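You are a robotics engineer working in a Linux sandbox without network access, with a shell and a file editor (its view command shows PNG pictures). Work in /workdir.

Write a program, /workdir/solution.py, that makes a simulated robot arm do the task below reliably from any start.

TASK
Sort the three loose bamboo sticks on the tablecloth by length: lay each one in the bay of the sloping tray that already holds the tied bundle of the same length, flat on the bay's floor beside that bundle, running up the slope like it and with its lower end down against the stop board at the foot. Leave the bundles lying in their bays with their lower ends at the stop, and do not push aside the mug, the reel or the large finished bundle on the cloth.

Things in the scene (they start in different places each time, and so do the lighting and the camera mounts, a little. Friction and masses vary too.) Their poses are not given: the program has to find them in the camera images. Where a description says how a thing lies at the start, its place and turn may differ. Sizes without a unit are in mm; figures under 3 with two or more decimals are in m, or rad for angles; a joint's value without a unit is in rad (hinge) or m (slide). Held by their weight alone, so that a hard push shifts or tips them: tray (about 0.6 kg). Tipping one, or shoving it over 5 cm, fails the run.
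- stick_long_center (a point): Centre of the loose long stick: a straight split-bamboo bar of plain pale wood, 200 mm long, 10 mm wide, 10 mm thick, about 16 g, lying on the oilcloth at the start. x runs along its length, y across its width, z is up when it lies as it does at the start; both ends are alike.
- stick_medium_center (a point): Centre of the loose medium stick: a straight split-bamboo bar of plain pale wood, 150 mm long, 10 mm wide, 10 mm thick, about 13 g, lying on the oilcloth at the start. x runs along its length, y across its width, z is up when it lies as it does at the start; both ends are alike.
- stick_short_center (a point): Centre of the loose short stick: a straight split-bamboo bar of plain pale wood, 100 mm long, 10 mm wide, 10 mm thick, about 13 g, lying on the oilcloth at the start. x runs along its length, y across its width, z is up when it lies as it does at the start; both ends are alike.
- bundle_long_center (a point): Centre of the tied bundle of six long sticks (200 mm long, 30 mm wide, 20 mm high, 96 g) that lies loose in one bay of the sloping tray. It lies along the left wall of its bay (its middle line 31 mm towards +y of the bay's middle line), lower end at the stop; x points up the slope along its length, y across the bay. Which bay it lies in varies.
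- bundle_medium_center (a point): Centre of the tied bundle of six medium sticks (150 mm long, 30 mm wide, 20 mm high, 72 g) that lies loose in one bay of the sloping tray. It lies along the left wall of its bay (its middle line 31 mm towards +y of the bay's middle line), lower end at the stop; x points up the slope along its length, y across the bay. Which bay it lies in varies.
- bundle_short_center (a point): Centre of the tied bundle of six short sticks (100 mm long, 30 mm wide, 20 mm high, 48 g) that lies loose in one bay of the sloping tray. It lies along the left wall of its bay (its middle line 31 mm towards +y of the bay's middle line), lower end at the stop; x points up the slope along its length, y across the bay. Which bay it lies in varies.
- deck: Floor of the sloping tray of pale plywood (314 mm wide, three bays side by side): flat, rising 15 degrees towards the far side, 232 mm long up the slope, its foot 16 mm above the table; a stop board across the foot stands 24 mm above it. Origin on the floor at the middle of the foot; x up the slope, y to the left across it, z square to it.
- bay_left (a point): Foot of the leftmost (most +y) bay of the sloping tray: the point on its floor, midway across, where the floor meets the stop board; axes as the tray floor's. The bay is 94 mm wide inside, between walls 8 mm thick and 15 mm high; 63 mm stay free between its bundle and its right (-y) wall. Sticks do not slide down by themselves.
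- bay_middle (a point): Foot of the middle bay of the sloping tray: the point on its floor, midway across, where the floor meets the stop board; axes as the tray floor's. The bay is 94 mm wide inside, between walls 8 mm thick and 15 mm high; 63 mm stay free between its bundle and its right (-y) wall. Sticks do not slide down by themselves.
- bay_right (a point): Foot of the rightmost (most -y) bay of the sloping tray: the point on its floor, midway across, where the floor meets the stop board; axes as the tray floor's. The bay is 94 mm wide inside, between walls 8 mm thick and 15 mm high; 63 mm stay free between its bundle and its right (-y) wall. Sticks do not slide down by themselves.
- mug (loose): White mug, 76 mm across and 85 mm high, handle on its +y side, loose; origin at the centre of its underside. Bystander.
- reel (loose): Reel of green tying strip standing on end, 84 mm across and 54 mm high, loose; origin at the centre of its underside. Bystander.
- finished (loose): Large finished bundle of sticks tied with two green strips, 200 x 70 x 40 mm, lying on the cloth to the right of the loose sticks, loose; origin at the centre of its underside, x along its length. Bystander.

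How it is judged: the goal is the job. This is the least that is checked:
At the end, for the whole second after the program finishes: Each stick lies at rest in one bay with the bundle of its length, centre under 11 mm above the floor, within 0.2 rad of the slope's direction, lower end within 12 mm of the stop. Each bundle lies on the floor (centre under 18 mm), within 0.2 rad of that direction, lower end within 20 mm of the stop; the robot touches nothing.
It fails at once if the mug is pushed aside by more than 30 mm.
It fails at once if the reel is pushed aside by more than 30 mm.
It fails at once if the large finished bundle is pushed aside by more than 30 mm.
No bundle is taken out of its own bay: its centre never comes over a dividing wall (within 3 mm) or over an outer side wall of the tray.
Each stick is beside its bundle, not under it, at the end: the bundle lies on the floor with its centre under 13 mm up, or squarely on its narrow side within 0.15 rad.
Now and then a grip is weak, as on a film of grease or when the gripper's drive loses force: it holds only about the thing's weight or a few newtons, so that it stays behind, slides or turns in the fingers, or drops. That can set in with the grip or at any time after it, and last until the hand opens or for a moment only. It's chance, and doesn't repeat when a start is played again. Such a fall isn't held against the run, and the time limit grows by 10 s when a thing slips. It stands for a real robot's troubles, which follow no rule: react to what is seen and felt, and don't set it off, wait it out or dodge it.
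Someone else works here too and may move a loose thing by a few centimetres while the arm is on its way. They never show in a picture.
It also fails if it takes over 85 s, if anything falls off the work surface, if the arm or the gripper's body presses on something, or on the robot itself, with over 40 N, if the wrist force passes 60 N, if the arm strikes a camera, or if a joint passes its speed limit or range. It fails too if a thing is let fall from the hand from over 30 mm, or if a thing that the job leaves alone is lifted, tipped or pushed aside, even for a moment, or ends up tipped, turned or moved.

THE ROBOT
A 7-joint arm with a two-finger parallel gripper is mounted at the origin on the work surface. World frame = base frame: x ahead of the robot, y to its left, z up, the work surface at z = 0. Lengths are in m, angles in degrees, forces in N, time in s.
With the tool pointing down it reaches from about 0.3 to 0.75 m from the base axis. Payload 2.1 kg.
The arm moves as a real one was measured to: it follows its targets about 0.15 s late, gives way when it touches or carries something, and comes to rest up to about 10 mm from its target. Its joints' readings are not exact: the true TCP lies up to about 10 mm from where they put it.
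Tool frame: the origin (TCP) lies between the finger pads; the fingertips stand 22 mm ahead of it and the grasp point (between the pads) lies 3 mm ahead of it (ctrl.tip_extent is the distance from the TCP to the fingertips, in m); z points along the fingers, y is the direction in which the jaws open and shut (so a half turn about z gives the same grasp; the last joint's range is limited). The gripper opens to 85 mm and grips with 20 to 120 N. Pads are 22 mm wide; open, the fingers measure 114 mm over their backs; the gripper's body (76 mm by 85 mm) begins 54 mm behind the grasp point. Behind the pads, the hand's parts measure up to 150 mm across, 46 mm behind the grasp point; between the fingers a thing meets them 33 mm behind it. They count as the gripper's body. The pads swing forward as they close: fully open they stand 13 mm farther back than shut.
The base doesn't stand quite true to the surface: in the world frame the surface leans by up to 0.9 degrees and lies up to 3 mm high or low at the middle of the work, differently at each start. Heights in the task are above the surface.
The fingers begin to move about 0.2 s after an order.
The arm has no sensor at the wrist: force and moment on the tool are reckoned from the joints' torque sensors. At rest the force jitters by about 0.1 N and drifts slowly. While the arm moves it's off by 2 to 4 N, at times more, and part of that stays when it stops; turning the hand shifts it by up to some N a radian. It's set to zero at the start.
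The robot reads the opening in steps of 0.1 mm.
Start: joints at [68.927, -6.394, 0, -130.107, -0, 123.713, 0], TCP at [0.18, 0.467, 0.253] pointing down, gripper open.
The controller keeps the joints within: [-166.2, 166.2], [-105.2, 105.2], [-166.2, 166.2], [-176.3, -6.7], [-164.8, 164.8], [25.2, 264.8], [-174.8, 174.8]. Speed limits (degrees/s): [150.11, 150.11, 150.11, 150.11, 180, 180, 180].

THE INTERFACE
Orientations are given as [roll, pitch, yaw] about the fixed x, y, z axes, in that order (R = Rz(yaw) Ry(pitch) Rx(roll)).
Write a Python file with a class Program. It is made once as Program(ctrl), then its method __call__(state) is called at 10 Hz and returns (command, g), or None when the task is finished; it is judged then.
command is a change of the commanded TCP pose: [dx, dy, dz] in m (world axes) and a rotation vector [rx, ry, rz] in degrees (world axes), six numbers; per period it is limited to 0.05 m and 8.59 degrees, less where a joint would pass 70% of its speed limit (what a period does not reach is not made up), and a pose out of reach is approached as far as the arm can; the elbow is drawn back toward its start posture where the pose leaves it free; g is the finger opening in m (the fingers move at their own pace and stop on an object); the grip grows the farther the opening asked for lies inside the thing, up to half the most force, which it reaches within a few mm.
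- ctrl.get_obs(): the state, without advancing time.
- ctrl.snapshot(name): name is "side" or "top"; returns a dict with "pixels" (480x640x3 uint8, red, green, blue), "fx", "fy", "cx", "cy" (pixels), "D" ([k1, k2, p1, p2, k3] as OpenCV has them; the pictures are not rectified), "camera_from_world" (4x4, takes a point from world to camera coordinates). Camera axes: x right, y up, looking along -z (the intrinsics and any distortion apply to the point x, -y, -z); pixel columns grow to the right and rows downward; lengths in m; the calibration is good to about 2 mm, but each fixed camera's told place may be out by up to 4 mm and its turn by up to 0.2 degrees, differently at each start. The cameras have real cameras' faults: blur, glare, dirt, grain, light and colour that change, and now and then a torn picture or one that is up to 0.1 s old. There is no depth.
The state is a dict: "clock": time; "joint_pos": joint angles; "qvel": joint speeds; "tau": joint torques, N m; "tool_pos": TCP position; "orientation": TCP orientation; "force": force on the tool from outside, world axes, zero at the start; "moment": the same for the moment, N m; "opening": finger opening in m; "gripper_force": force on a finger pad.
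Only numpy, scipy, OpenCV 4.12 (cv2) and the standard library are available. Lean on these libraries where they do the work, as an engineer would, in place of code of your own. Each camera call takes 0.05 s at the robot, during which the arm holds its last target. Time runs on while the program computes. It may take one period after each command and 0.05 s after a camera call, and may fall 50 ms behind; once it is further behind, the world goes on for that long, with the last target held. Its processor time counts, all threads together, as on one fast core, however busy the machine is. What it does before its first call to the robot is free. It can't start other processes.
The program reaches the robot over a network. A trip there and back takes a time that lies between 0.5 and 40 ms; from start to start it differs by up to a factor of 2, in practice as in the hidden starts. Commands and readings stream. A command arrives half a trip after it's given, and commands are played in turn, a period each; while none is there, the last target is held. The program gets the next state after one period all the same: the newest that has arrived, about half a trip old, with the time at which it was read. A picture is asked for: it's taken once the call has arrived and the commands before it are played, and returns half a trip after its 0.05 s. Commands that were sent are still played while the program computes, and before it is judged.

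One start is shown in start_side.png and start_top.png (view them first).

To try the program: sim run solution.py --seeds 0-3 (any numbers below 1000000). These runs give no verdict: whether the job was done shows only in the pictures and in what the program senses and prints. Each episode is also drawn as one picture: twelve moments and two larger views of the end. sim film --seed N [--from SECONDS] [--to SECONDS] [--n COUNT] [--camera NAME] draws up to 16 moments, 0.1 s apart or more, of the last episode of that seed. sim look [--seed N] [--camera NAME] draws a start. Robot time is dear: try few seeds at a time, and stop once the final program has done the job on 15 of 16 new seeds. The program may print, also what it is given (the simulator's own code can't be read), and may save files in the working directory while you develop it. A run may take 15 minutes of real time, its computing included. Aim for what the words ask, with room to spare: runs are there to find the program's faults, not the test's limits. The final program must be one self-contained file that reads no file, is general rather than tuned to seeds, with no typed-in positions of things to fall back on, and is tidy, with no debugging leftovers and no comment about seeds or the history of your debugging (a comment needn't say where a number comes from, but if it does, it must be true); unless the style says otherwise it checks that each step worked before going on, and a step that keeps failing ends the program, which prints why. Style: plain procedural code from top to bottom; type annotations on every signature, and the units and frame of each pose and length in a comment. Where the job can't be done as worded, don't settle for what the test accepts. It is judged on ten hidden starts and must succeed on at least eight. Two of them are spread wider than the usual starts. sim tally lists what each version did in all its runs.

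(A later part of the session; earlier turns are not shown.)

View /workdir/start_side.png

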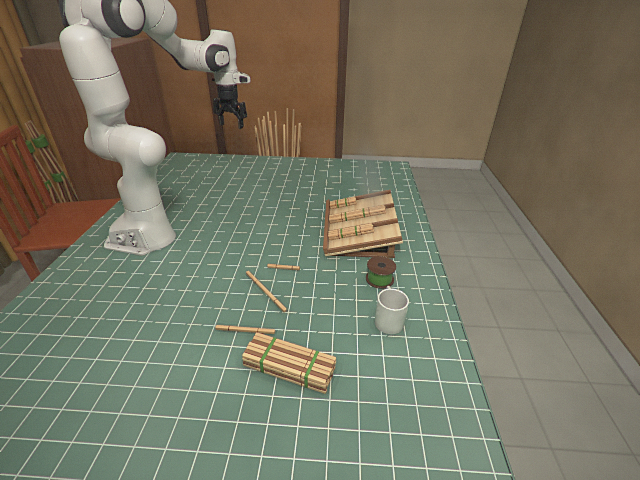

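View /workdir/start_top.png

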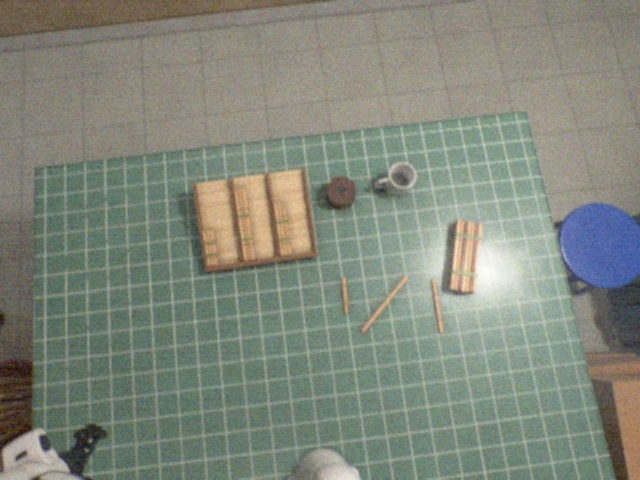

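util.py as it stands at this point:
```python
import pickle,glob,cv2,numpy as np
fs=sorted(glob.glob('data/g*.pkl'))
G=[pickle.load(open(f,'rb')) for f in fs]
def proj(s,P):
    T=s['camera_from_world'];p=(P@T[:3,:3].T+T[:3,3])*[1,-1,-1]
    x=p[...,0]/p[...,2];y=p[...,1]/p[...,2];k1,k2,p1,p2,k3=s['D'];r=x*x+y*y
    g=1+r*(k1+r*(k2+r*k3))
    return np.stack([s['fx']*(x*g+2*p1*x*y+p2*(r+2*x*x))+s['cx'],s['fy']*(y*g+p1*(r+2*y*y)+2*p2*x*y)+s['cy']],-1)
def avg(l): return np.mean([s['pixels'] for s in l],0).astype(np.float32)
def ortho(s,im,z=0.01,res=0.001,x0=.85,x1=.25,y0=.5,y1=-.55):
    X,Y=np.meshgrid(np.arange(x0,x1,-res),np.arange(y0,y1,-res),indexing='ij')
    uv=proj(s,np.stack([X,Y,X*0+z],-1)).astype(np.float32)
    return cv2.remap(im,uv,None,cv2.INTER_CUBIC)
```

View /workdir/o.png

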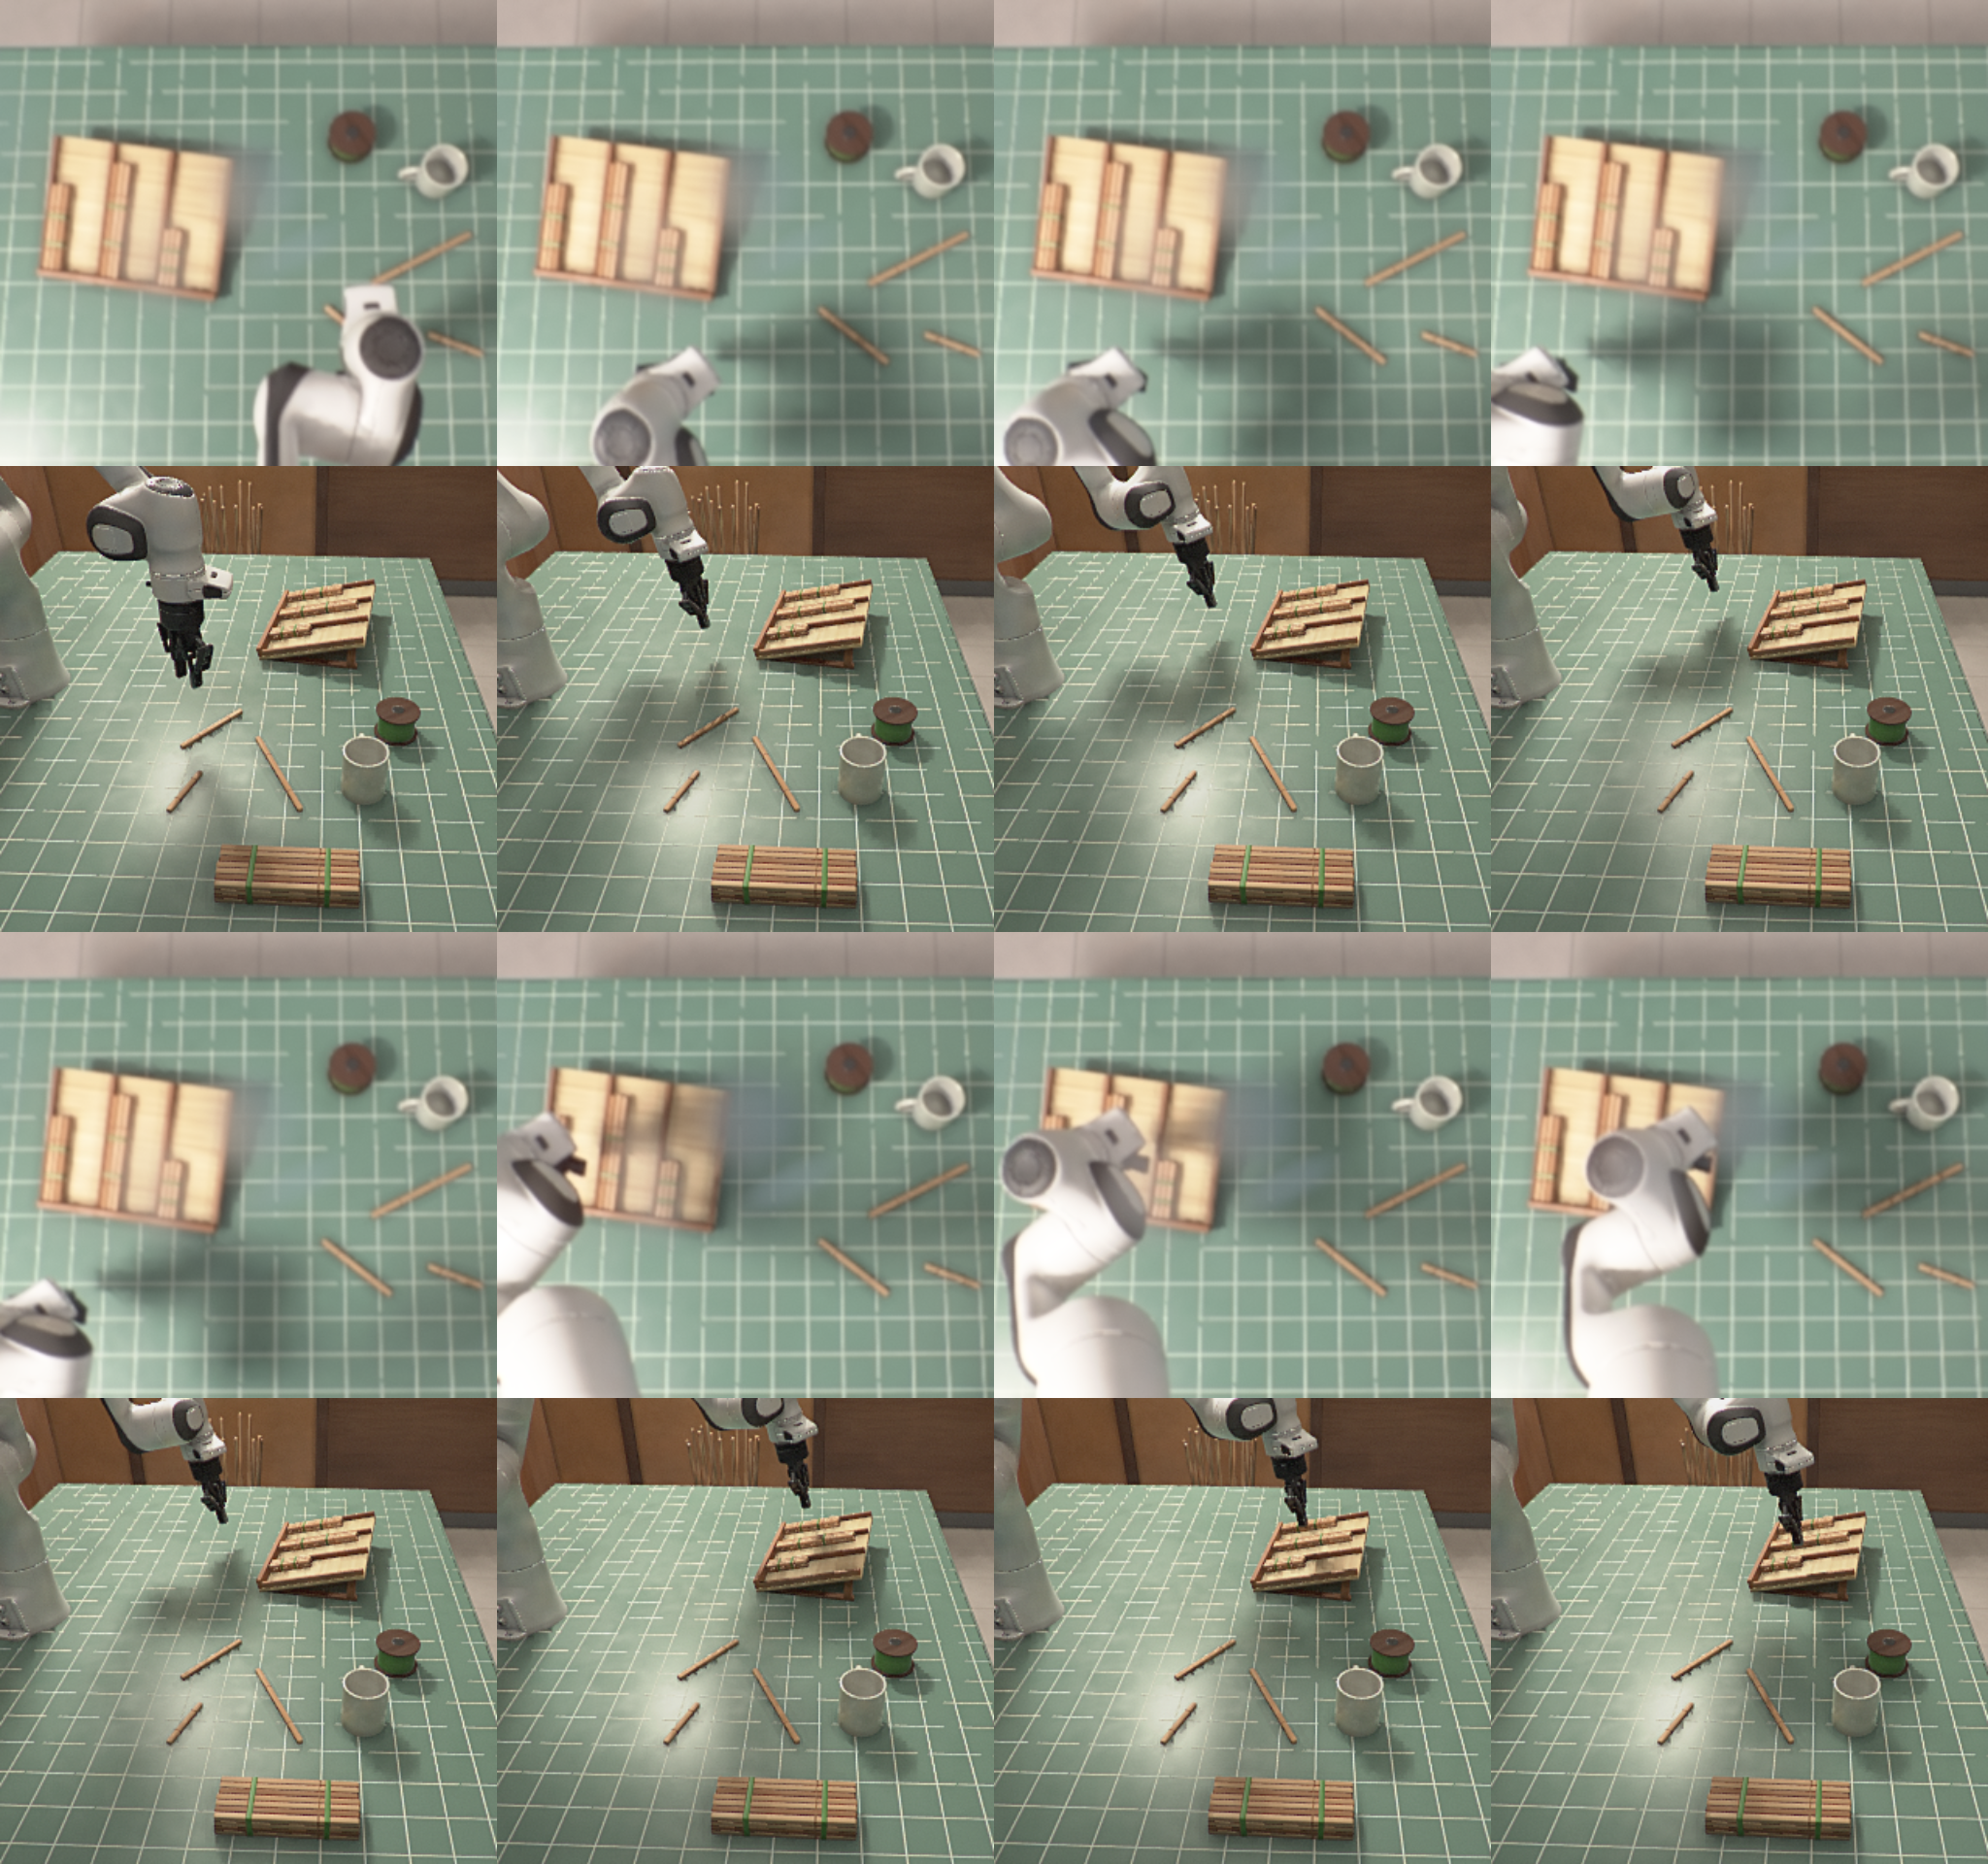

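```bash
cd /workdir; cat > part_vision.py <<'E'
"""Sort three loose bamboo sticks into the bays of a sloping tray.

Each round: look from the start position, pick up a stick that is not in place, show it to both
cameras, lay it in its bay and slide it down to the stop. The job ends when a look finds all three
in place.

Lengths are in m, angles in rad, forces in N and times in s unless a comment says otherwise.
Frames:
  world  the robot's base: x ahead, y left, z up
  tray   origin on the floor at the middle of the foot: x up the slope, y left, z square to the floor
  tool   origin at the TCP: z along the fingers, y along the jaws' travel, x along a held stick
A stick pose is [x, y, z, yaw, pitch]: its centre (m, world), then its heading and rise (rad, world).
"""
from dataclasses import dataclass, field, replace
from itertools import permutations, product
from typing import Any, Generator, Optional

import cv2
import numpy as np
from scipy.ndimage import gaussian_filter1d
from scipy.optimize import least_squares
from scipy.spatial.transform import Rotation

Array = np.ndarray
Command = tuple[Array, float]  # change of the TCP pose (m and degrees, world), finger opening (m)
Steps = Generator[Command, None, Any]

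# Sticks (m).
LENGTHS = {"long": 0.200, "medium": 0.150, "short": 0.100}
THICKNESS = 0.010

# Tray (m, tray frame, unless noted).
SLOPE = np.radians(15.0)  # rad
FOOT_HEIGHT = 0.016  # above the table
DECK_LENGTH = 0.232
DECK_HALF_WIDTH = 0.157
WALL_HEIGHT = 0.015
STOP_HEIGHT = 0.024
STOP_THICKNESS = 0.012  # measured in the pictures
BAY_MIDDLES = (0.102, 0.0, -0.102)  # y of the left, middle and right bay
BUNDLE_OFFSET = 0.031  # y of a bundle's middle line from its bay's
BUNDLE_HEIGHT = 0.020
LANE_OFFSET = -0.0155  # y of the free lane's middle line from its bay's
LANE_HALF_WIDTH = 0.0315
TIES = (0.30, 0.62)  # places of a bundle's green ties as shares of its length, measured in the pictures
OUTLINE = np.array([  # ends of the edges that stand out against the cloth: stop, left, far, right
    [[-STOP_THICKNESS, -0.15, STOP_HEIGHT], [-STOP_THICKNESS, 0.15, STOP_HEIGHT]],
    [[0.0, DECK_HALF_WIDTH, WALL_HEIGHT], [0.225, DECK_HALF_WIDTH, WALL_HEIGHT]],
    [[DECK_LENGTH, 0.145, 0.0], [DECK_LENGTH, -0.145, 0.0]],
    [[0.225, -DECK_HALF_WIDTH, 0.0], [0.0, -DECK_HALF_WIDTH, 0.0]],
])

# Vision.
WORK_X, WORK_Y = (0.20, 0.90), (-0.62, 0.60)  # the part of the table that is searched (m, world)
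WARMTH = np.float32([1.0, -0.5, -0.5])  # weights of red, green, blue: high on wood, low on the cloth
REDNESS = np.float32([1.0, -1.0, 0.0])  # low on the cloth and on the ties, and only there
FLANK = 0.013  # from a stick's middle line to the background it is compared with (m)
SEEN = 0.25  # least contrast (1 is plain wood on cloth) at which a camera is taken to see a stick


class StepFailed(Exception):
    """A step did not do what it should; the message says how."""


@dataclass
class View:
    """One camera's undistorted picture."""
    image: Array  # rows x columns x (red, green, blue)
    matrix: Array  # 3x4 projection from world points (m) to pixels
    focal: float  # pixels
    evidence: Optional[Array] = None  # per pixel, 0 to 1: how much it looks like a stick


@dataclass
class Tray:
    """Where the tray stands."""
    x: float  # origin of the tray frame (m, world)
    y: float
    yaw: float  # heading of the slope (rad, world)


@dataclass
class Scene:
    """Both pictures of one moment, and the tray as found in them."""
    top: View
    side: View
    tray: Tray


# ---------------------------------------------------------------- geometry

def tray_rotation(tray: Tray) -> Rotation:
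    """The tray frame's orientation in the world."""
    return Rotation.from_euler("yz", [-SLOPE, tray.yaw])


def tray_to_world(tray: Tray, points: Array) -> Array:
    """Points (m, tray) as points (m, world)."""
    return points @ tray_rotation(tray).as_matrix().T + [tray.x, tray.y, FOOT_HEIGHT]


def world_to_tray(tray: Tray, points: Array) -> Array:
    """Points (m, world) as points (m, tray)."""
    return (points - [tray.x, tray.y, FOOT_HEIGHT]) @ tray_rotation(tray).as_matrix()


def over_tray(tray: Tray, points: Array) -> Array:
    """Which of the points (m, world) lie over the tray."""
    x, y, _ = np.moveaxis(world_to_tray(tray, points), -1, 0)
    return (x > -STOP_THICKNESS) & (x < DECK_LENGTH) & (np.abs(y) < DECK_HALF_WIDTH)


def stick_axis(poses: Array) -> Array:
    """Unit vectors (world) along sticks with these poses."""
    yaw, pitch = poses[..., 3], poses[..., 4]
    return np.stack([np.cos(yaw) * np.cos(pitch), np.sin(yaw) * np.cos(pitch), np.sin(pitch)], -1)


def stick_ends(poses: Array, length: float) -> Array:
    """Both ends (m, world) of sticks with these poses and this length (m)."""
    half = stick_axis(poses) * length / 2
    return np.stack([poses[..., :3] - half, poses[..., :3] + half], -2)


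def stick_pose(centres: Array, axes: Array) -> Array:
    """Stick poses from centres (m, world) and vectors along the sticks (world)."""
    x, y, z = np.moveaxis(axes, -1, 0)
    return np.concatenate([centres, np.stack([np.arctan2(y, x), np.arctan2(z, np.hypot(x, y))], -1)], -1)


def table_grid(xs: Array, ys: Array, height: float) -> Array:
    """A level grid of points (m, world): one row for each of xs, one column for each of ys."""
    return np.stack(np.broadcast_arrays(xs[:, None], ys[None, :], height), -1)


# ---------------------------------------------------------------- pictures

def take_view(ctrl: Any, name: str) -> View:
    """The median of three pictures, which removes a torn one and some of the grain."""
    shots = [ctrl.snapshot(name) for _ in range(3)]
    a, b, c = (shot["pixels"] for shot in shots)
    median = np.maximum(np.minimum(a, b), np.minimum(np.maximum(a, b), c))
    shot = shots[0]
    lens = np.array([[shot["fx"], 0, shot["cx"]], [0, shot["fy"], shot["cy"]], [0, 0, 1]])
    image = cv2.undistort(median, lens, np.asarray(shot["D"])).astype(np.float32)
    return View(image, lens @ np.diag([1, -1, -1]) @ np.asarray(shot["camera_from_world"])[:3], shot["fx"])


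def project(view: View, points: Array) -> Array:
    """Pixels (column, row) of points (m, world)."""
    rays = points @ view.matrix[:, :3].T + view.matrix[:, 3]
    return rays[..., :2] / rays[..., 2:]


def back_project(view: View, pixels: Array, origin: Array, normal: Array) -> Array:
    """Points (m, world) where the rays of pixels meet the plane through origin (m, world)."""
    inverse = np.linalg.inv(view.matrix[:, :3])
    eye = -inverse @ view.matrix[:, 3]
    rays = pixels @ inverse[:, :2].T + inverse[:, 2]
    return eye + rays * (((origin - eye) @ normal) / (rays @ normal))[..., None]


def sample(channel: Array, pixels: Array) -> Array:
    """A one-channel picture's values at pixels (column, row)."""
    places = pixels.astype(np.float32, copy=False).reshape(-1, pixels.shape[-2], 2)
    values = cv2.remap(channel, places, None, cv2.INTER_LINEAR, borderMode=cv2.BORDER_REPLICATE)
    return values.reshape(pixels.shape[:-1])


def disc(diameter: int) -> Array:
    """A round structuring element (diameter in pixels)."""
    return cv2.getStructuringElement(cv2.MORPH_ELLIPSE, (diameter, diameter))


def above_cloth(view: View, weights: Array) -> Array:
    """A colour feature less its value on the cloth, as a share of the cloth's brightness."""
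    grid = table_grid(np.arange(0.25, 0.75, 0.01), np.arange(-0.5, 0.5, 0.01), 0.0)  # m, world
    pixels = project(view, grid)
    feature = cv2.GaussianBlur(view.image @ weights, (0, 0), 0.7)
    brightness = np.median(sample(np.ascontiguousarray(view.image[..., 1]), pixels))
    return (feature - np.percentile(sample(feature, pixels), 35)) / brightness


# ---------------------------------------------------------------- the tray

def guess_tray(top: View) -> Tray:
    """A rough tray pose from the largest wood-coloured patch on the table."""
    cell = 0.004  # m
    xs, ys = np.arange(*WORK_X, cell), np.arange(*WORK_Y, cell)
    warmth = sample(above_cloth(top, WARMTH), project(top, table_grid(xs, ys, 0.05)))
    level = np.uint8(np.clip(warmth, 0.0, 0.3) * 800)
    _, wood = cv2.threshold(level, 0, 1, cv2.THRESH_OTSU)
    wood = cv2.morphologyEx(cv2.morphologyEx(wood, cv2.MORPH_CLOSE, disc(3)), cv2.MORPH_OPEN, disc(7))
    best, least = None, 0.08  # least: misfit of the patch's sides (m)
    for contour in cv2.findContours(wood, cv2.RETR_EXTERNAL, cv2.CHAIN_APPROX_SIMPLE)[0]:
        (column, row), sides, angle = cv2.minAreaRect(contour)
        misfit = np.abs(np.sort(sides) * cell - [DECK_LENGTH + STOP_THICKNESS, 2 * DECK_HALF_WIDTH]).sum()
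        if misfit < least:
            yaw = -np.radians((angle + 45) % 90 - 45)
            back = (DECK_LENGTH * np.cos(SLOPE) - STOP_THICKNESS) / 2  # from the middle to the foot (m)
            best = Tray(xs[0] + row * cell - back * np.cos(yaw), ys[0] + column * cell - back * np.sin(yaw), yaw)
            least = misfit
    if best is None:
        raise StepFailed("the tray is not to be seen")
    return best


def outline_pixels(view: View, tray: Tray) -> Array:
    """Pixels along the tray's outline: edge x piece of the edge x point x (column, row)."""
    points = np.linspace(OUTLINE[:, 0], OUTLINE[:, 1], 48, axis=1)  # m, tray
    return project(view, tray_to_world(tray, points)).reshape(4, 6, 8, 2)


def measure_outline(view: View, tray: Tray, reach: float) -> tuple[Array, Array]:
    """Where each piece of the outline really is, within reach (pixels), and each edge's outward normal."""
    pixels = outline_pixels(view, tray)
    normals = (pixels[:, -1, -1] - pixels[:, 0, 0])[:, ::-1] * [1, -1]
    normals /= np.linalg.norm(normals, axis=1, keepdims=True)
    normals *= np.sign(np.sum((pixels.mean((1, 2)) - pixels.mean((0, 1, 2))) * normals, 1, keepdims=True))
    offsets = np.arange(-reach, reach, 0.1)
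    across = pixels[..., None, :] + offsets[:, None] * normals[:, None, None, None]
    profiles = sample(view.image @ WARMTH, across).mean(2)
    edge = offsets[gaussian_filter1d(profiles, 7, order=1, mode="nearest").argmin(-1)]
    return pixels.mean(2) + edge[..., None] * normals[:, None], normals[:, None]


def fit_tray(top: View) -> Tray:
    """The tray pose whose outline best fits the top picture."""
    tray = guess_tray(top)
    for reach in (9.0, 4.0):
        found, normals = measure_outline(top, tray, reach)

        def misfit(guess: Array) -> Array:
            """Pixels; guess is the tray's x, y, yaw and how far blur has widened the outline (pixels)."""
            model = outline_pixels(top, Tray(*guess[:3])).mean(2)
            return np.sum((found - model) * normals, -1).ravel() - guess[3]

        fit = least_squares(misfit, [tray.x, tray.y, tray.yaw, 0.0], loss="soft_l1", f_scale=0.4, x_scale="jac")
        tray = Tray(*fit.x[:3])
    if np.median(np.abs(fit.fun)) > 1.0:
        raise StepFailed("the tray's outline does not fit the picture")
    return tray


def align_side(side: View, tray: Tray) -> View:
    """The side view with its calibration shifted so that it agrees with the top view about the tray."""
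    for reach in (6.0, 3.0):
        found, normals = measure_outline(side, tray, reach)
        gaps = np.sum((found - outline_pixels(side, tray).mean(2)) * normals, -1)[:3]  # the near edge is not clean
        shift = np.linalg.lstsq(normals[:3, 0], np.median(gaps, axis=1), rcond=None)[0]  # pixels
        side = replace(side, matrix=np.array([[1, 0, shift[0]], [0, 1, shift[1]], [0, 0, 1]]) @ side.matrix)
    return side


def read_bays(scene: Scene) -> dict[str, float]:
    """For each length, the middle (y in m, tray) of the bay with its bundle, told by the ties and the upper end."""
    xs = np.arange(0.0, DECK_LENGTH, 0.001)  # m, tray; the index is in mm
    scores = np.zeros((len(BAY_MIDDLES), len(LENGTHS)))
    for view, (bay, middle) in product((scene.top, scene.side), enumerate(BAY_MIDDLES)):
        strip = table_grid(xs, middle + BUNDLE_OFFSET + np.linspace(-0.01, 0.01, 9), BUNDLE_HEIGHT)  # m, tray
        pixels = project(view, tray_to_world(scene.tray, strip))
        ties = gaussian_filter1d(sample(view.image @ REDNESS, pixels).mean(1), 3.5, order=2)
        steps = np.abs(gaussian_filter1d(sample(view.image.mean(2), pixels).mean(1), 3.0, order=1))
        ties, steps = ties / ties[15:215].std(), steps / steps[15:215].std()
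        for index, length in enumerate(LENGTHS.values()):
            marks = [(ties, length * TIES[0]), (ties, length * TIES[1]), (steps, length)]
            scores[bay, index] += sum(signal[np.abs(xs - x) < 0.003].max() for signal, x in marks)
    totals = sorted((scores[order, range(3)].sum(), order) for order in permutations(range(3)))
    if totals[-1][0] - totals[-2][0] < 3.0:
        raise StepFailed("the bundles cannot be told apart")
    return {name: BAY_MIDDLES[bay] for name, bay in zip(LENGTHS, totals[-1][1])}


# ---------------------------------------------------------------- the sticks

def wood_evidence(view: View) -> Array:
    """Per pixel, 0 to 1: wood-coloured and narrow."""
    warmth = np.clip(above_cloth(view, WARMTH) / 0.35, 0.0, 1.0)
    bulk = cv2.morphologyEx(cv2.morphologyEx(warmth, cv2.MORPH_CLOSE, disc(5)), cv2.MORPH_OPEN, disc(15))
    return np.clip(warmth - bulk, 0.0, 1.0)


def tray_corners(view: View, tray: Tray, height: float) -> Array:
    """Pixels of the tray's corners at this height above its floor (m, tray)."""
    corners = [[x, y, height] for x in (-STOP_THICKNESS, DECK_LENGTH) for y in (-DECK_HALF_WIDTH, DECK_HALF_WIDTH)]
    return np.float32(project(view, tray_to_world(tray, np.array(corners))))


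def stick_evidence(view: View, tray: Tray, empty: View, empty_tray: Tray) -> Array:
    """Per pixel, 0 to 1: narrow wood on the cloth; on the tray, what differs from the picture of the empty tray."""
    corners = tray_corners(view, tray, WALL_HEIGHT)
    inside = np.zeros(view.image.shape[:2], np.uint8)
    hull = cv2.convexHull(np.vstack([corners, tray_corners(view, tray, -0.01)]))
    cv2.fillConvexPoly(inside, np.int32(np.round(hull)), 1)
    before = empty.image
    if np.abs(corners - tray_corners(view, empty_tray, WALL_HEIGHT)).max() > 0.8:
        motion = cv2.getPerspectiveTransform(tray_corners(view, empty_tray, WALL_HEIGHT), corners)
        before = cv2.warpPerspective(before, motion, inside.shape[::-1])
    left, upper, width, height = cv2.boundingRect(inside)
    box = np.s_[upper:upper + height, left:left + width]
    ratio = np.log((cv2.GaussianBlur(view.image[box], (0, 0), 0.8) + 20)
                   / (cv2.GaussianBlur(before[box], (0, 0), 0.8) + 20))
    light = (cv2.medianBlur(np.uint8(np.clip(ratio * 200 + 128.5, 0, 255)), 21) - 128.0) / 200
    change = np.linalg.norm(ratio - light, axis=2)
    change -= np.median(change)
    evidence = wood_evidence(view)
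    evidence[box] = np.where(inside[box], np.clip(change / 0.25, 0.0, 1.0), evidence[box])
    return evidence


def ridge(view: View, ends: Array, stations: Array) -> Array:
    """Evidence on sticks less that beside them, at stations (0 and 1 are the ends; ends in m, world)."""
    first, last = np.moveaxis(np.float32(project(view, ends)), -2, 0)
    along = last - first
    depth = ends.mean(-2) @ view.matrix[2, :3] + view.matrix[2, 3]  # m
    scale = FLANK * view.focal / depth / (np.linalg.norm(along, axis=-1) + 1e-6)
    aside = np.float32(along[:, ::-1] * [1, -1] * scale[:, None])[:, None]
    line = first[:, None] + np.float32(stations)[:, None] * along[:, None]
    flanks = np.maximum(sample(view.evidence, line + aside), sample(view.evidence, line - aside))
    return sample(view.evidence, line) - flanks


def stick_contrast(view: View, poses: Array, length: float) -> Array:
    """For each stick pose: the contrast along the stick, and the contrast across each of its two ends."""
    near = np.array([0.002, 0.006, 0.012]) / length  # share of the length either side of an end
    stations = np.concatenate([near, -near, 1 - near, 1 + near, np.linspace(0.08, 0.92, 14)])
    values = ridge(view, stick_ends(poses, length), stations)
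    first_in, first_out, last_in, last_out = np.maximum(values[:, :12], 0).reshape(-1, 4, 3).mean(2).T
    return np.stack([values[:, 12:].mean(1), first_in - first_out, last_in - last_out], 1)


def stick_score(views: list[View], poses: Array, length: float) -> Array:
    """How well each stick pose fits these views."""
    return sum(stick_contrast(view, poses, length) @ [1.0, 0.4, 0.4] for view in views)


def fit_stick(views: list[View], seeds: Array, likely: Array, length: float) -> Array:
    """The best stick pose near the seeds; in directions that no camera sees it stays at the likely pose."""
    def best_of(poses: Array) -> Array:
        straying = np.linalg.norm(stick_ends(poses, length) - stick_ends(likely, length), axis=2).mean(1)  # m
        return poses[np.argmax(stick_score(views, poses, length) - 5.0 * straying)]

    pose = best_of(seeds)
    moves = np.array(list(product((0, -1, 1), repeat=5))) * [1, 1, 1, 2 / length, 2 / length]
    for stride in (0.003, 0.002, 0.002, 0.001, 0.001, 0.0005):  # m
        pose = best_of(pose + moves * stride)
    return pose


def is_seen(views: list[View], pose: Array, length: float) -> bool:
    """Whether the stick's body and each of its ends show in at least one of the views."""
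    body, *ends = np.max([stick_contrast(view, pose[None], length)[0] for view in views], axis=0)
    return body > SEEN and min(ends) > 0.25 * body


def stick_candidates(view: View, tray: Tray) -> Array:
    """Stick poses, flat on the cloth or the tray's floor, along the streaks of evidence in one view."""
    crest = cv2.GaussianBlur(view.evidence, (0, 0), 1.0)
    crest[crest < 0.9 * cv2.dilate(crest, disc(3))] = 0
    pixels = np.argwhere(crest > SEEN)[:, ::-1]
    up, floor_normal = np.array([0.0, 0.0, 1.0]), tray_rotation(tray).apply([0, 0, 1])
    on_floor = back_project(view, pixels, tray_to_world(tray, up * THICKNESS / 2), floor_normal)
    in_tray = over_tray(tray, on_floor)[:, None]
    centres = np.where(in_tray, on_floor, back_project(view, pixels, up * THICKNESS / 2, up))  # m, world
    normals = np.where(in_tray, floor_normal, up)
    keep = np.flatnonzero(np.all((centres[:, :2] > (WORK_X[0], WORK_Y[0])) & (centres[:, :2] < (WORK_X[1], WORK_Y[1])), 1))
    keep = keep[::1 + len(keep) // 900]
    if len(keep) == 0:
        return np.empty((0, 5))
    yaws = np.radians(np.arange(-90, 90, 5))
    axes = np.cross(np.stack([-np.sin(yaws), np.cos(yaws), 0 * yaws], 1), normals[keep, None])
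    poses = stick_pose(np.broadcast_to(centres[keep, None], axes.shape), axes)
    streak = ridge(view, stick_ends(poses.reshape(-1, 5), 0.09), np.linspace(0, 1, 8)).mean(1).reshape(len(keep), -1)
    poses = poses[np.arange(len(keep)), streak.argmax(1)][streak.max(1) > SEEN / 2]
    return np.concatenate([poses + [0, 0, 0, turn, 0] for turn in np.radians([-2, 0, 2])])


def lifted_copies(view: View, pose: Array, length: float) -> Array:
    """Stick poses that look the same in this view but have one or both ends higher or lower."""
    up = np.array([0.0, 0.0, 1.0])
    lifts = np.arange(-0.012, 0.06, 0.004)  # m, world
    rays = [[back_project(view, project(view, end), end + up * lift, up) for lift in lifts]
            for end in stick_ends(pose, length)]
    ends = np.array(list(product(*rays)))
    return stick_pose(ends.mean(1), ends[:, 1] - ends[:, 0])


def find_sticks(scene: Scene) -> dict[str, Array]:
    """The pose of each stick that can be seen, taking the clearest first."""
    views = [scene.top, scene.side]
    candidates = [stick_candidates(view, scene.tray) for view in views]
    fits = []
    for (name, length), (view, poses) in product(LENGTHS.items(), zip(views, candidates)):
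        if len(poses) > 0:
            flat = poses[np.argmax(stick_score([view], poses, length))]
            pose = fit_stick(views, lifted_copies(view, flat, length), flat, length)
            if is_seen(views, pose, length):
                fits.append((stick_score(views, pose[None], length)[0], name, pose))
    sticks = {}
    for _, name, pose in sorted(fits, key=lambda fit: -fit[0]):
        if name not in sticks and not any(same_line(pose, other) for other in sticks.values()):
            sticks[name] = pose
    return sticks


def same_line(pose: Array, other: Array) -> bool:
    """Whether two stick poses describe overlapping parts of one stick."""
    axis, apart = stick_axis(pose), other[:3] - pose[:3]
    return (abs(axis @ stick_axis(other)) > 0.98 and abs(apart @ axis) < 0.08
            and abs(np.cross(axis, apart)[2]) < 0.8 * THICKNESS)
E
cat > t3.py <<'E'
from util import G
import time,sys
exec(open('part_vision.py').read())
np.set_printoptions(precision=3,suppress=True,linewidth=200)
class C:
    def __init__(s,g): s.g=g;s.i=0
    def snapshot(s,n): s.i+=1; return s.g[n][s.i%5]
rows=[]
for g in G:
    t0=time.process_time();c=C(g)
    top=take_view(c,'top');side=take_view(c,'side');t1=time.process_time()
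    tray=fit_tray(top);side=align_side(side,tray);sc=Scene(top,side,tray);t2=time.process_time()
    bays=read_bays(sc)
    for v in (top,side): v.evidence=stick_evidence(v,tray,v,tray)
    t3=time.process_time()
    st=find_sticks(sc);t4=time.process_time()
    print(np.array([tray.x,tray.y,tray.yaw]),bays,np.diff([t0,t1,t2,t3,t4]))
    for n,p in st.items(): print('  ',n,p,[stick_contrast(v,p[None],LENGTHS[n])[0].round(2) for v in (top,side)])
    r=[]
    for v in (top,side):
        im=cv2.cvtColor(np.uint8(v.evidence*255),cv2.COLOR_GRAY2BGR)
        for n,p in st.items():
            for e in project(v,stick_ends(p,LENGTHS[n])): cv2.circle(im,tuple(np.int32(e+.5)),2,(0,0,255),-1)
        r.append(im[120:420,100:560])
    rows.append(np.hstack(r))
cv2.imwrite('o.png',np.hstack([np.vstack(rows[:5]),np.vstack(rows[5:])]))
E
OMP_NUM_THREADS=1 python3 t3.py
```

View /workdir/o.png

```text
[ 0.511  0.26  -0.15 ] {'long': 0.0, 'medium': 0.102, 'short': -0.102} [0.189 0.12  0.174 0.203]
   long [ 0.545 -0.258  0.002 -1.112 -0.02 ] [array([0.81, 0.55, 0.56], dtype=float32), array([0.96, 0.79, 0.8 ], dtype=float32)]
   medium [ 0.411 -0.143  0.003  0.873 -0.007] [array([0.81, 0.59, 0.57], dtype=float32), array([0.9 , 0.68, 0.75], dtype=float32)]
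   short [ 0.394 -0.31   0.003  1.203  0.011] [array([0.8 , 0.54, 0.58], dtype=float32), array([0.82, 0.67, 0.71], dtype=float32)]
[0.504 0.179 0.135] {'long': 0.102, 'medium': -0.102, 'short': 0.0} [0.047 0.055 0.088 0.165]
   short [ 0.593 -0.095  0.005 -0.306 -0.011] [array([0.81, 0.45, 0.52], dtype=float32), array([0.97, 0.88, 0.91], dtype=float32)]
   medium [ 0.426 -0.166  0.005  0.838 -0.007] [array([0.76, 0.5 , 0.52], dtype=float32), array([0.97, 0.87, 0.87], dtype=float32)]
   long [ 0.556 -0.227  0.002  1.212  0.025] [array([0.73, 0.43, 0.55], dtype=float32), array([0.97, 0.75, 0.88], dtype=float32)]
[ 0.433  0.266 -0.07 ] {'long': 0.0, 'medium': 0.102, 'short': -0.102} [0.031 0.043 0.077 0.162]
   long [ 0.591 -0.291  0.    -1.028  0.   ] [array([0.7 , 0.45, 0.47], dtype=float32), array([0.52, 0.36, 0.45], dtype=float32)]
   medium [ 0.477  0.013  0.004 -0.314 -0.007] [array([0.73, 0.51, 0.51], dtype=float32), array([0.48, 0.31, 0.42], dtype=float32)]
   short [ 0.665 -0.254  0.003 -0.838  0.01 ] [array([0.69, 0.44, 0.38], dtype=float32), array([0.53, 0.49, 0.37], dtype=float32)]
[0.438 0.27  0.027] {'long': -0.102, 'medium': 0.0, 'short': 0.102} [0.03  0.033 0.079 0.172]
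   long [ 0.521 -0.182  0.005  0.789  0.01 ] [array([0.8 , 0.58, 0.63], dtype=float32), array([0.93, 0.87, 0.93], dtype=float32)]
   short [ 0.572 -0.231  0.008  0.395  0.031] [array([0.81, 0.62, 0.59], dtype=float32), array([0.91, 0.82, 0.74], dtype=float32)]
   medium [ 0.446 -0.379  0.007 -1.534 -0.027] [array([0.78, 0.52, 0.55], dtype=float32), array([0.95, 0.52, 0.81], dtype=float32)]
[ 0.43   0.269 -0.13 ] {'long': 0.102, 'medium': -0.102, 'short': 0.0} [0.046 0.046 0.109 0.226]
   medium [ 0.488 -0.3    0.006 -0.295 -0.02 ] [array([0.77, 0.57, 0.53], dtype=float32), array([0.91, 0.91, 0.84], dtype=float32)]
   long [ 0.607 -0.219  0.006 -0.566 -0.025] [array([0.77, 0.51, 0.52], dtype=float32), array([0.9 , 0.9 , 0.74], dtype=float32)]
   short [ 0.522 -0.234  0.007 -0.349 -0.04 ] [array([0.78, 0.56, 0.59], dtype=float32), array([0.87, 0.86, 0.68], dtype=float32)]
[ 0.585  0.162 -0.125] {'long': 0.0, 'medium': -0.102, 'short': 0.102} [0.028 0.051 0.083 0.187]
   short [ 0.444 -0.269  0.001  0.708  0.   ] [array([0.8 , 0.63, 0.67], dtype=float32), array([0.95, 0.82, 0.9 ], dtype=float32)]
   medium [ 0.555 -0.037  0.003 -0.571  0.   ] [array([0.77, 0.57, 0.54], dtype=float32), array([0.85, 0.84, 0.69], dtype=float32)]
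   long [ 0.606 -0.31   0.003 -0.714  0.   ] [array([0.72, 0.47, 0.41], dtype=float32), array([0.76, 0.85, 0.63], dtype=float32)]
[ 0.472  0.137 -0.079] {'long': -0.102, 'medium': 0.0, 'short': 0.102} [0.028 0.034 0.099 0.234]
   short [ 0.437 -0.228  0.001  1.426  0.051] [array([0.82, 0.62, 0.56], dtype=float32), array([0.98, 0.76, 0.75], dtype=float32)]
   long [ 0.545 -0.196  0.002 -1.075 -0.025] [array([0.75, 0.52, 0.62], dtype=float32), array([0.88, 0.81, 0.75], dtype=float32)]
   medium [ 0.482 -0.388  0.003 -0.343  0.027] [array([0.74, 0.54, 0.54], dtype=float32), array([0.61, 0.75, 0.3 ], dtype=float32)]
[ 0.519  0.279 -0.036] {'long': 0.0, 'medium': -0.102, 'short': 0.102} [0.034 0.048 0.102 0.228]
   long [ 0.593 -0.177  0.009 -1.575 -0.02 ] [array([0.77, 0.54, 0.63], dtype=float32), array([0.97, 0.84, 0.8 ], dtype=float32)]
   short [ 0.46  -0.229  0.012  0.01   0.04 ] [array([0.76, 0.57, 0.48], dtype=float32), array([0.87, 0.89, 0.69], dtype=float32)]
   medium [ 0.535 -0.38   0.011 -0.22   0.027] [array([0.78, 0.5 , 0.61], dtype=float32), array([0.67, 0.86, 0.26], dtype=float32)]
[0.416 0.17  0.082] {'long': 0.0, 'medium': -0.102, 'short': 0.102} [0.027 0.034 0.083 0.197]
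   short [ 0.447 -0.327  0.006 -0.062  0.01 ] [array([0.83, 0.61, 0.61], dtype=float32), array([0.94, 0.81, 0.96], dtype=float32)]
   medium [ 0.421 -0.072  0.007 -0.531 -0.02 ] [array([0.8 , 0.61, 0.59], dtype=float32), array([0.96, 0.82, 0.72], dtype=float32)]
   long [ 0.463 -0.202  0.007  0.641 -0.03 ] [array([0.82, 0.52, 0.69], dtype=float32), array([0.94, 0.81, 0.7 ], dtype=float32)]
[0.494 0.242 0.082] {'long': 0.102, 'medium': 0.0, 'short': -0.102} [0.035 0.055 0.107 0.207]
   short [ 0.584 -0.269  0.008  1.144  0.   ] [array([0.6 , 0.35, 0.36], dtype=float32), array([0.9 , 0.68, 0.84], dtype=float32)]
   medium [ 0.577 -0.029  0.008 -1.396  0.   ] [array([0.51, 0.34, 0.44], dtype=float32), array([0.96, 0.7 , 0.64], dtype=float32)]
   long [ 0.488 -0.263  0.007  1.366  0.01 ] [array([0.61, 0.34, 0.37], dtype=float32), array([0.64, 0.51, 0.64], dtype=float32)]
```

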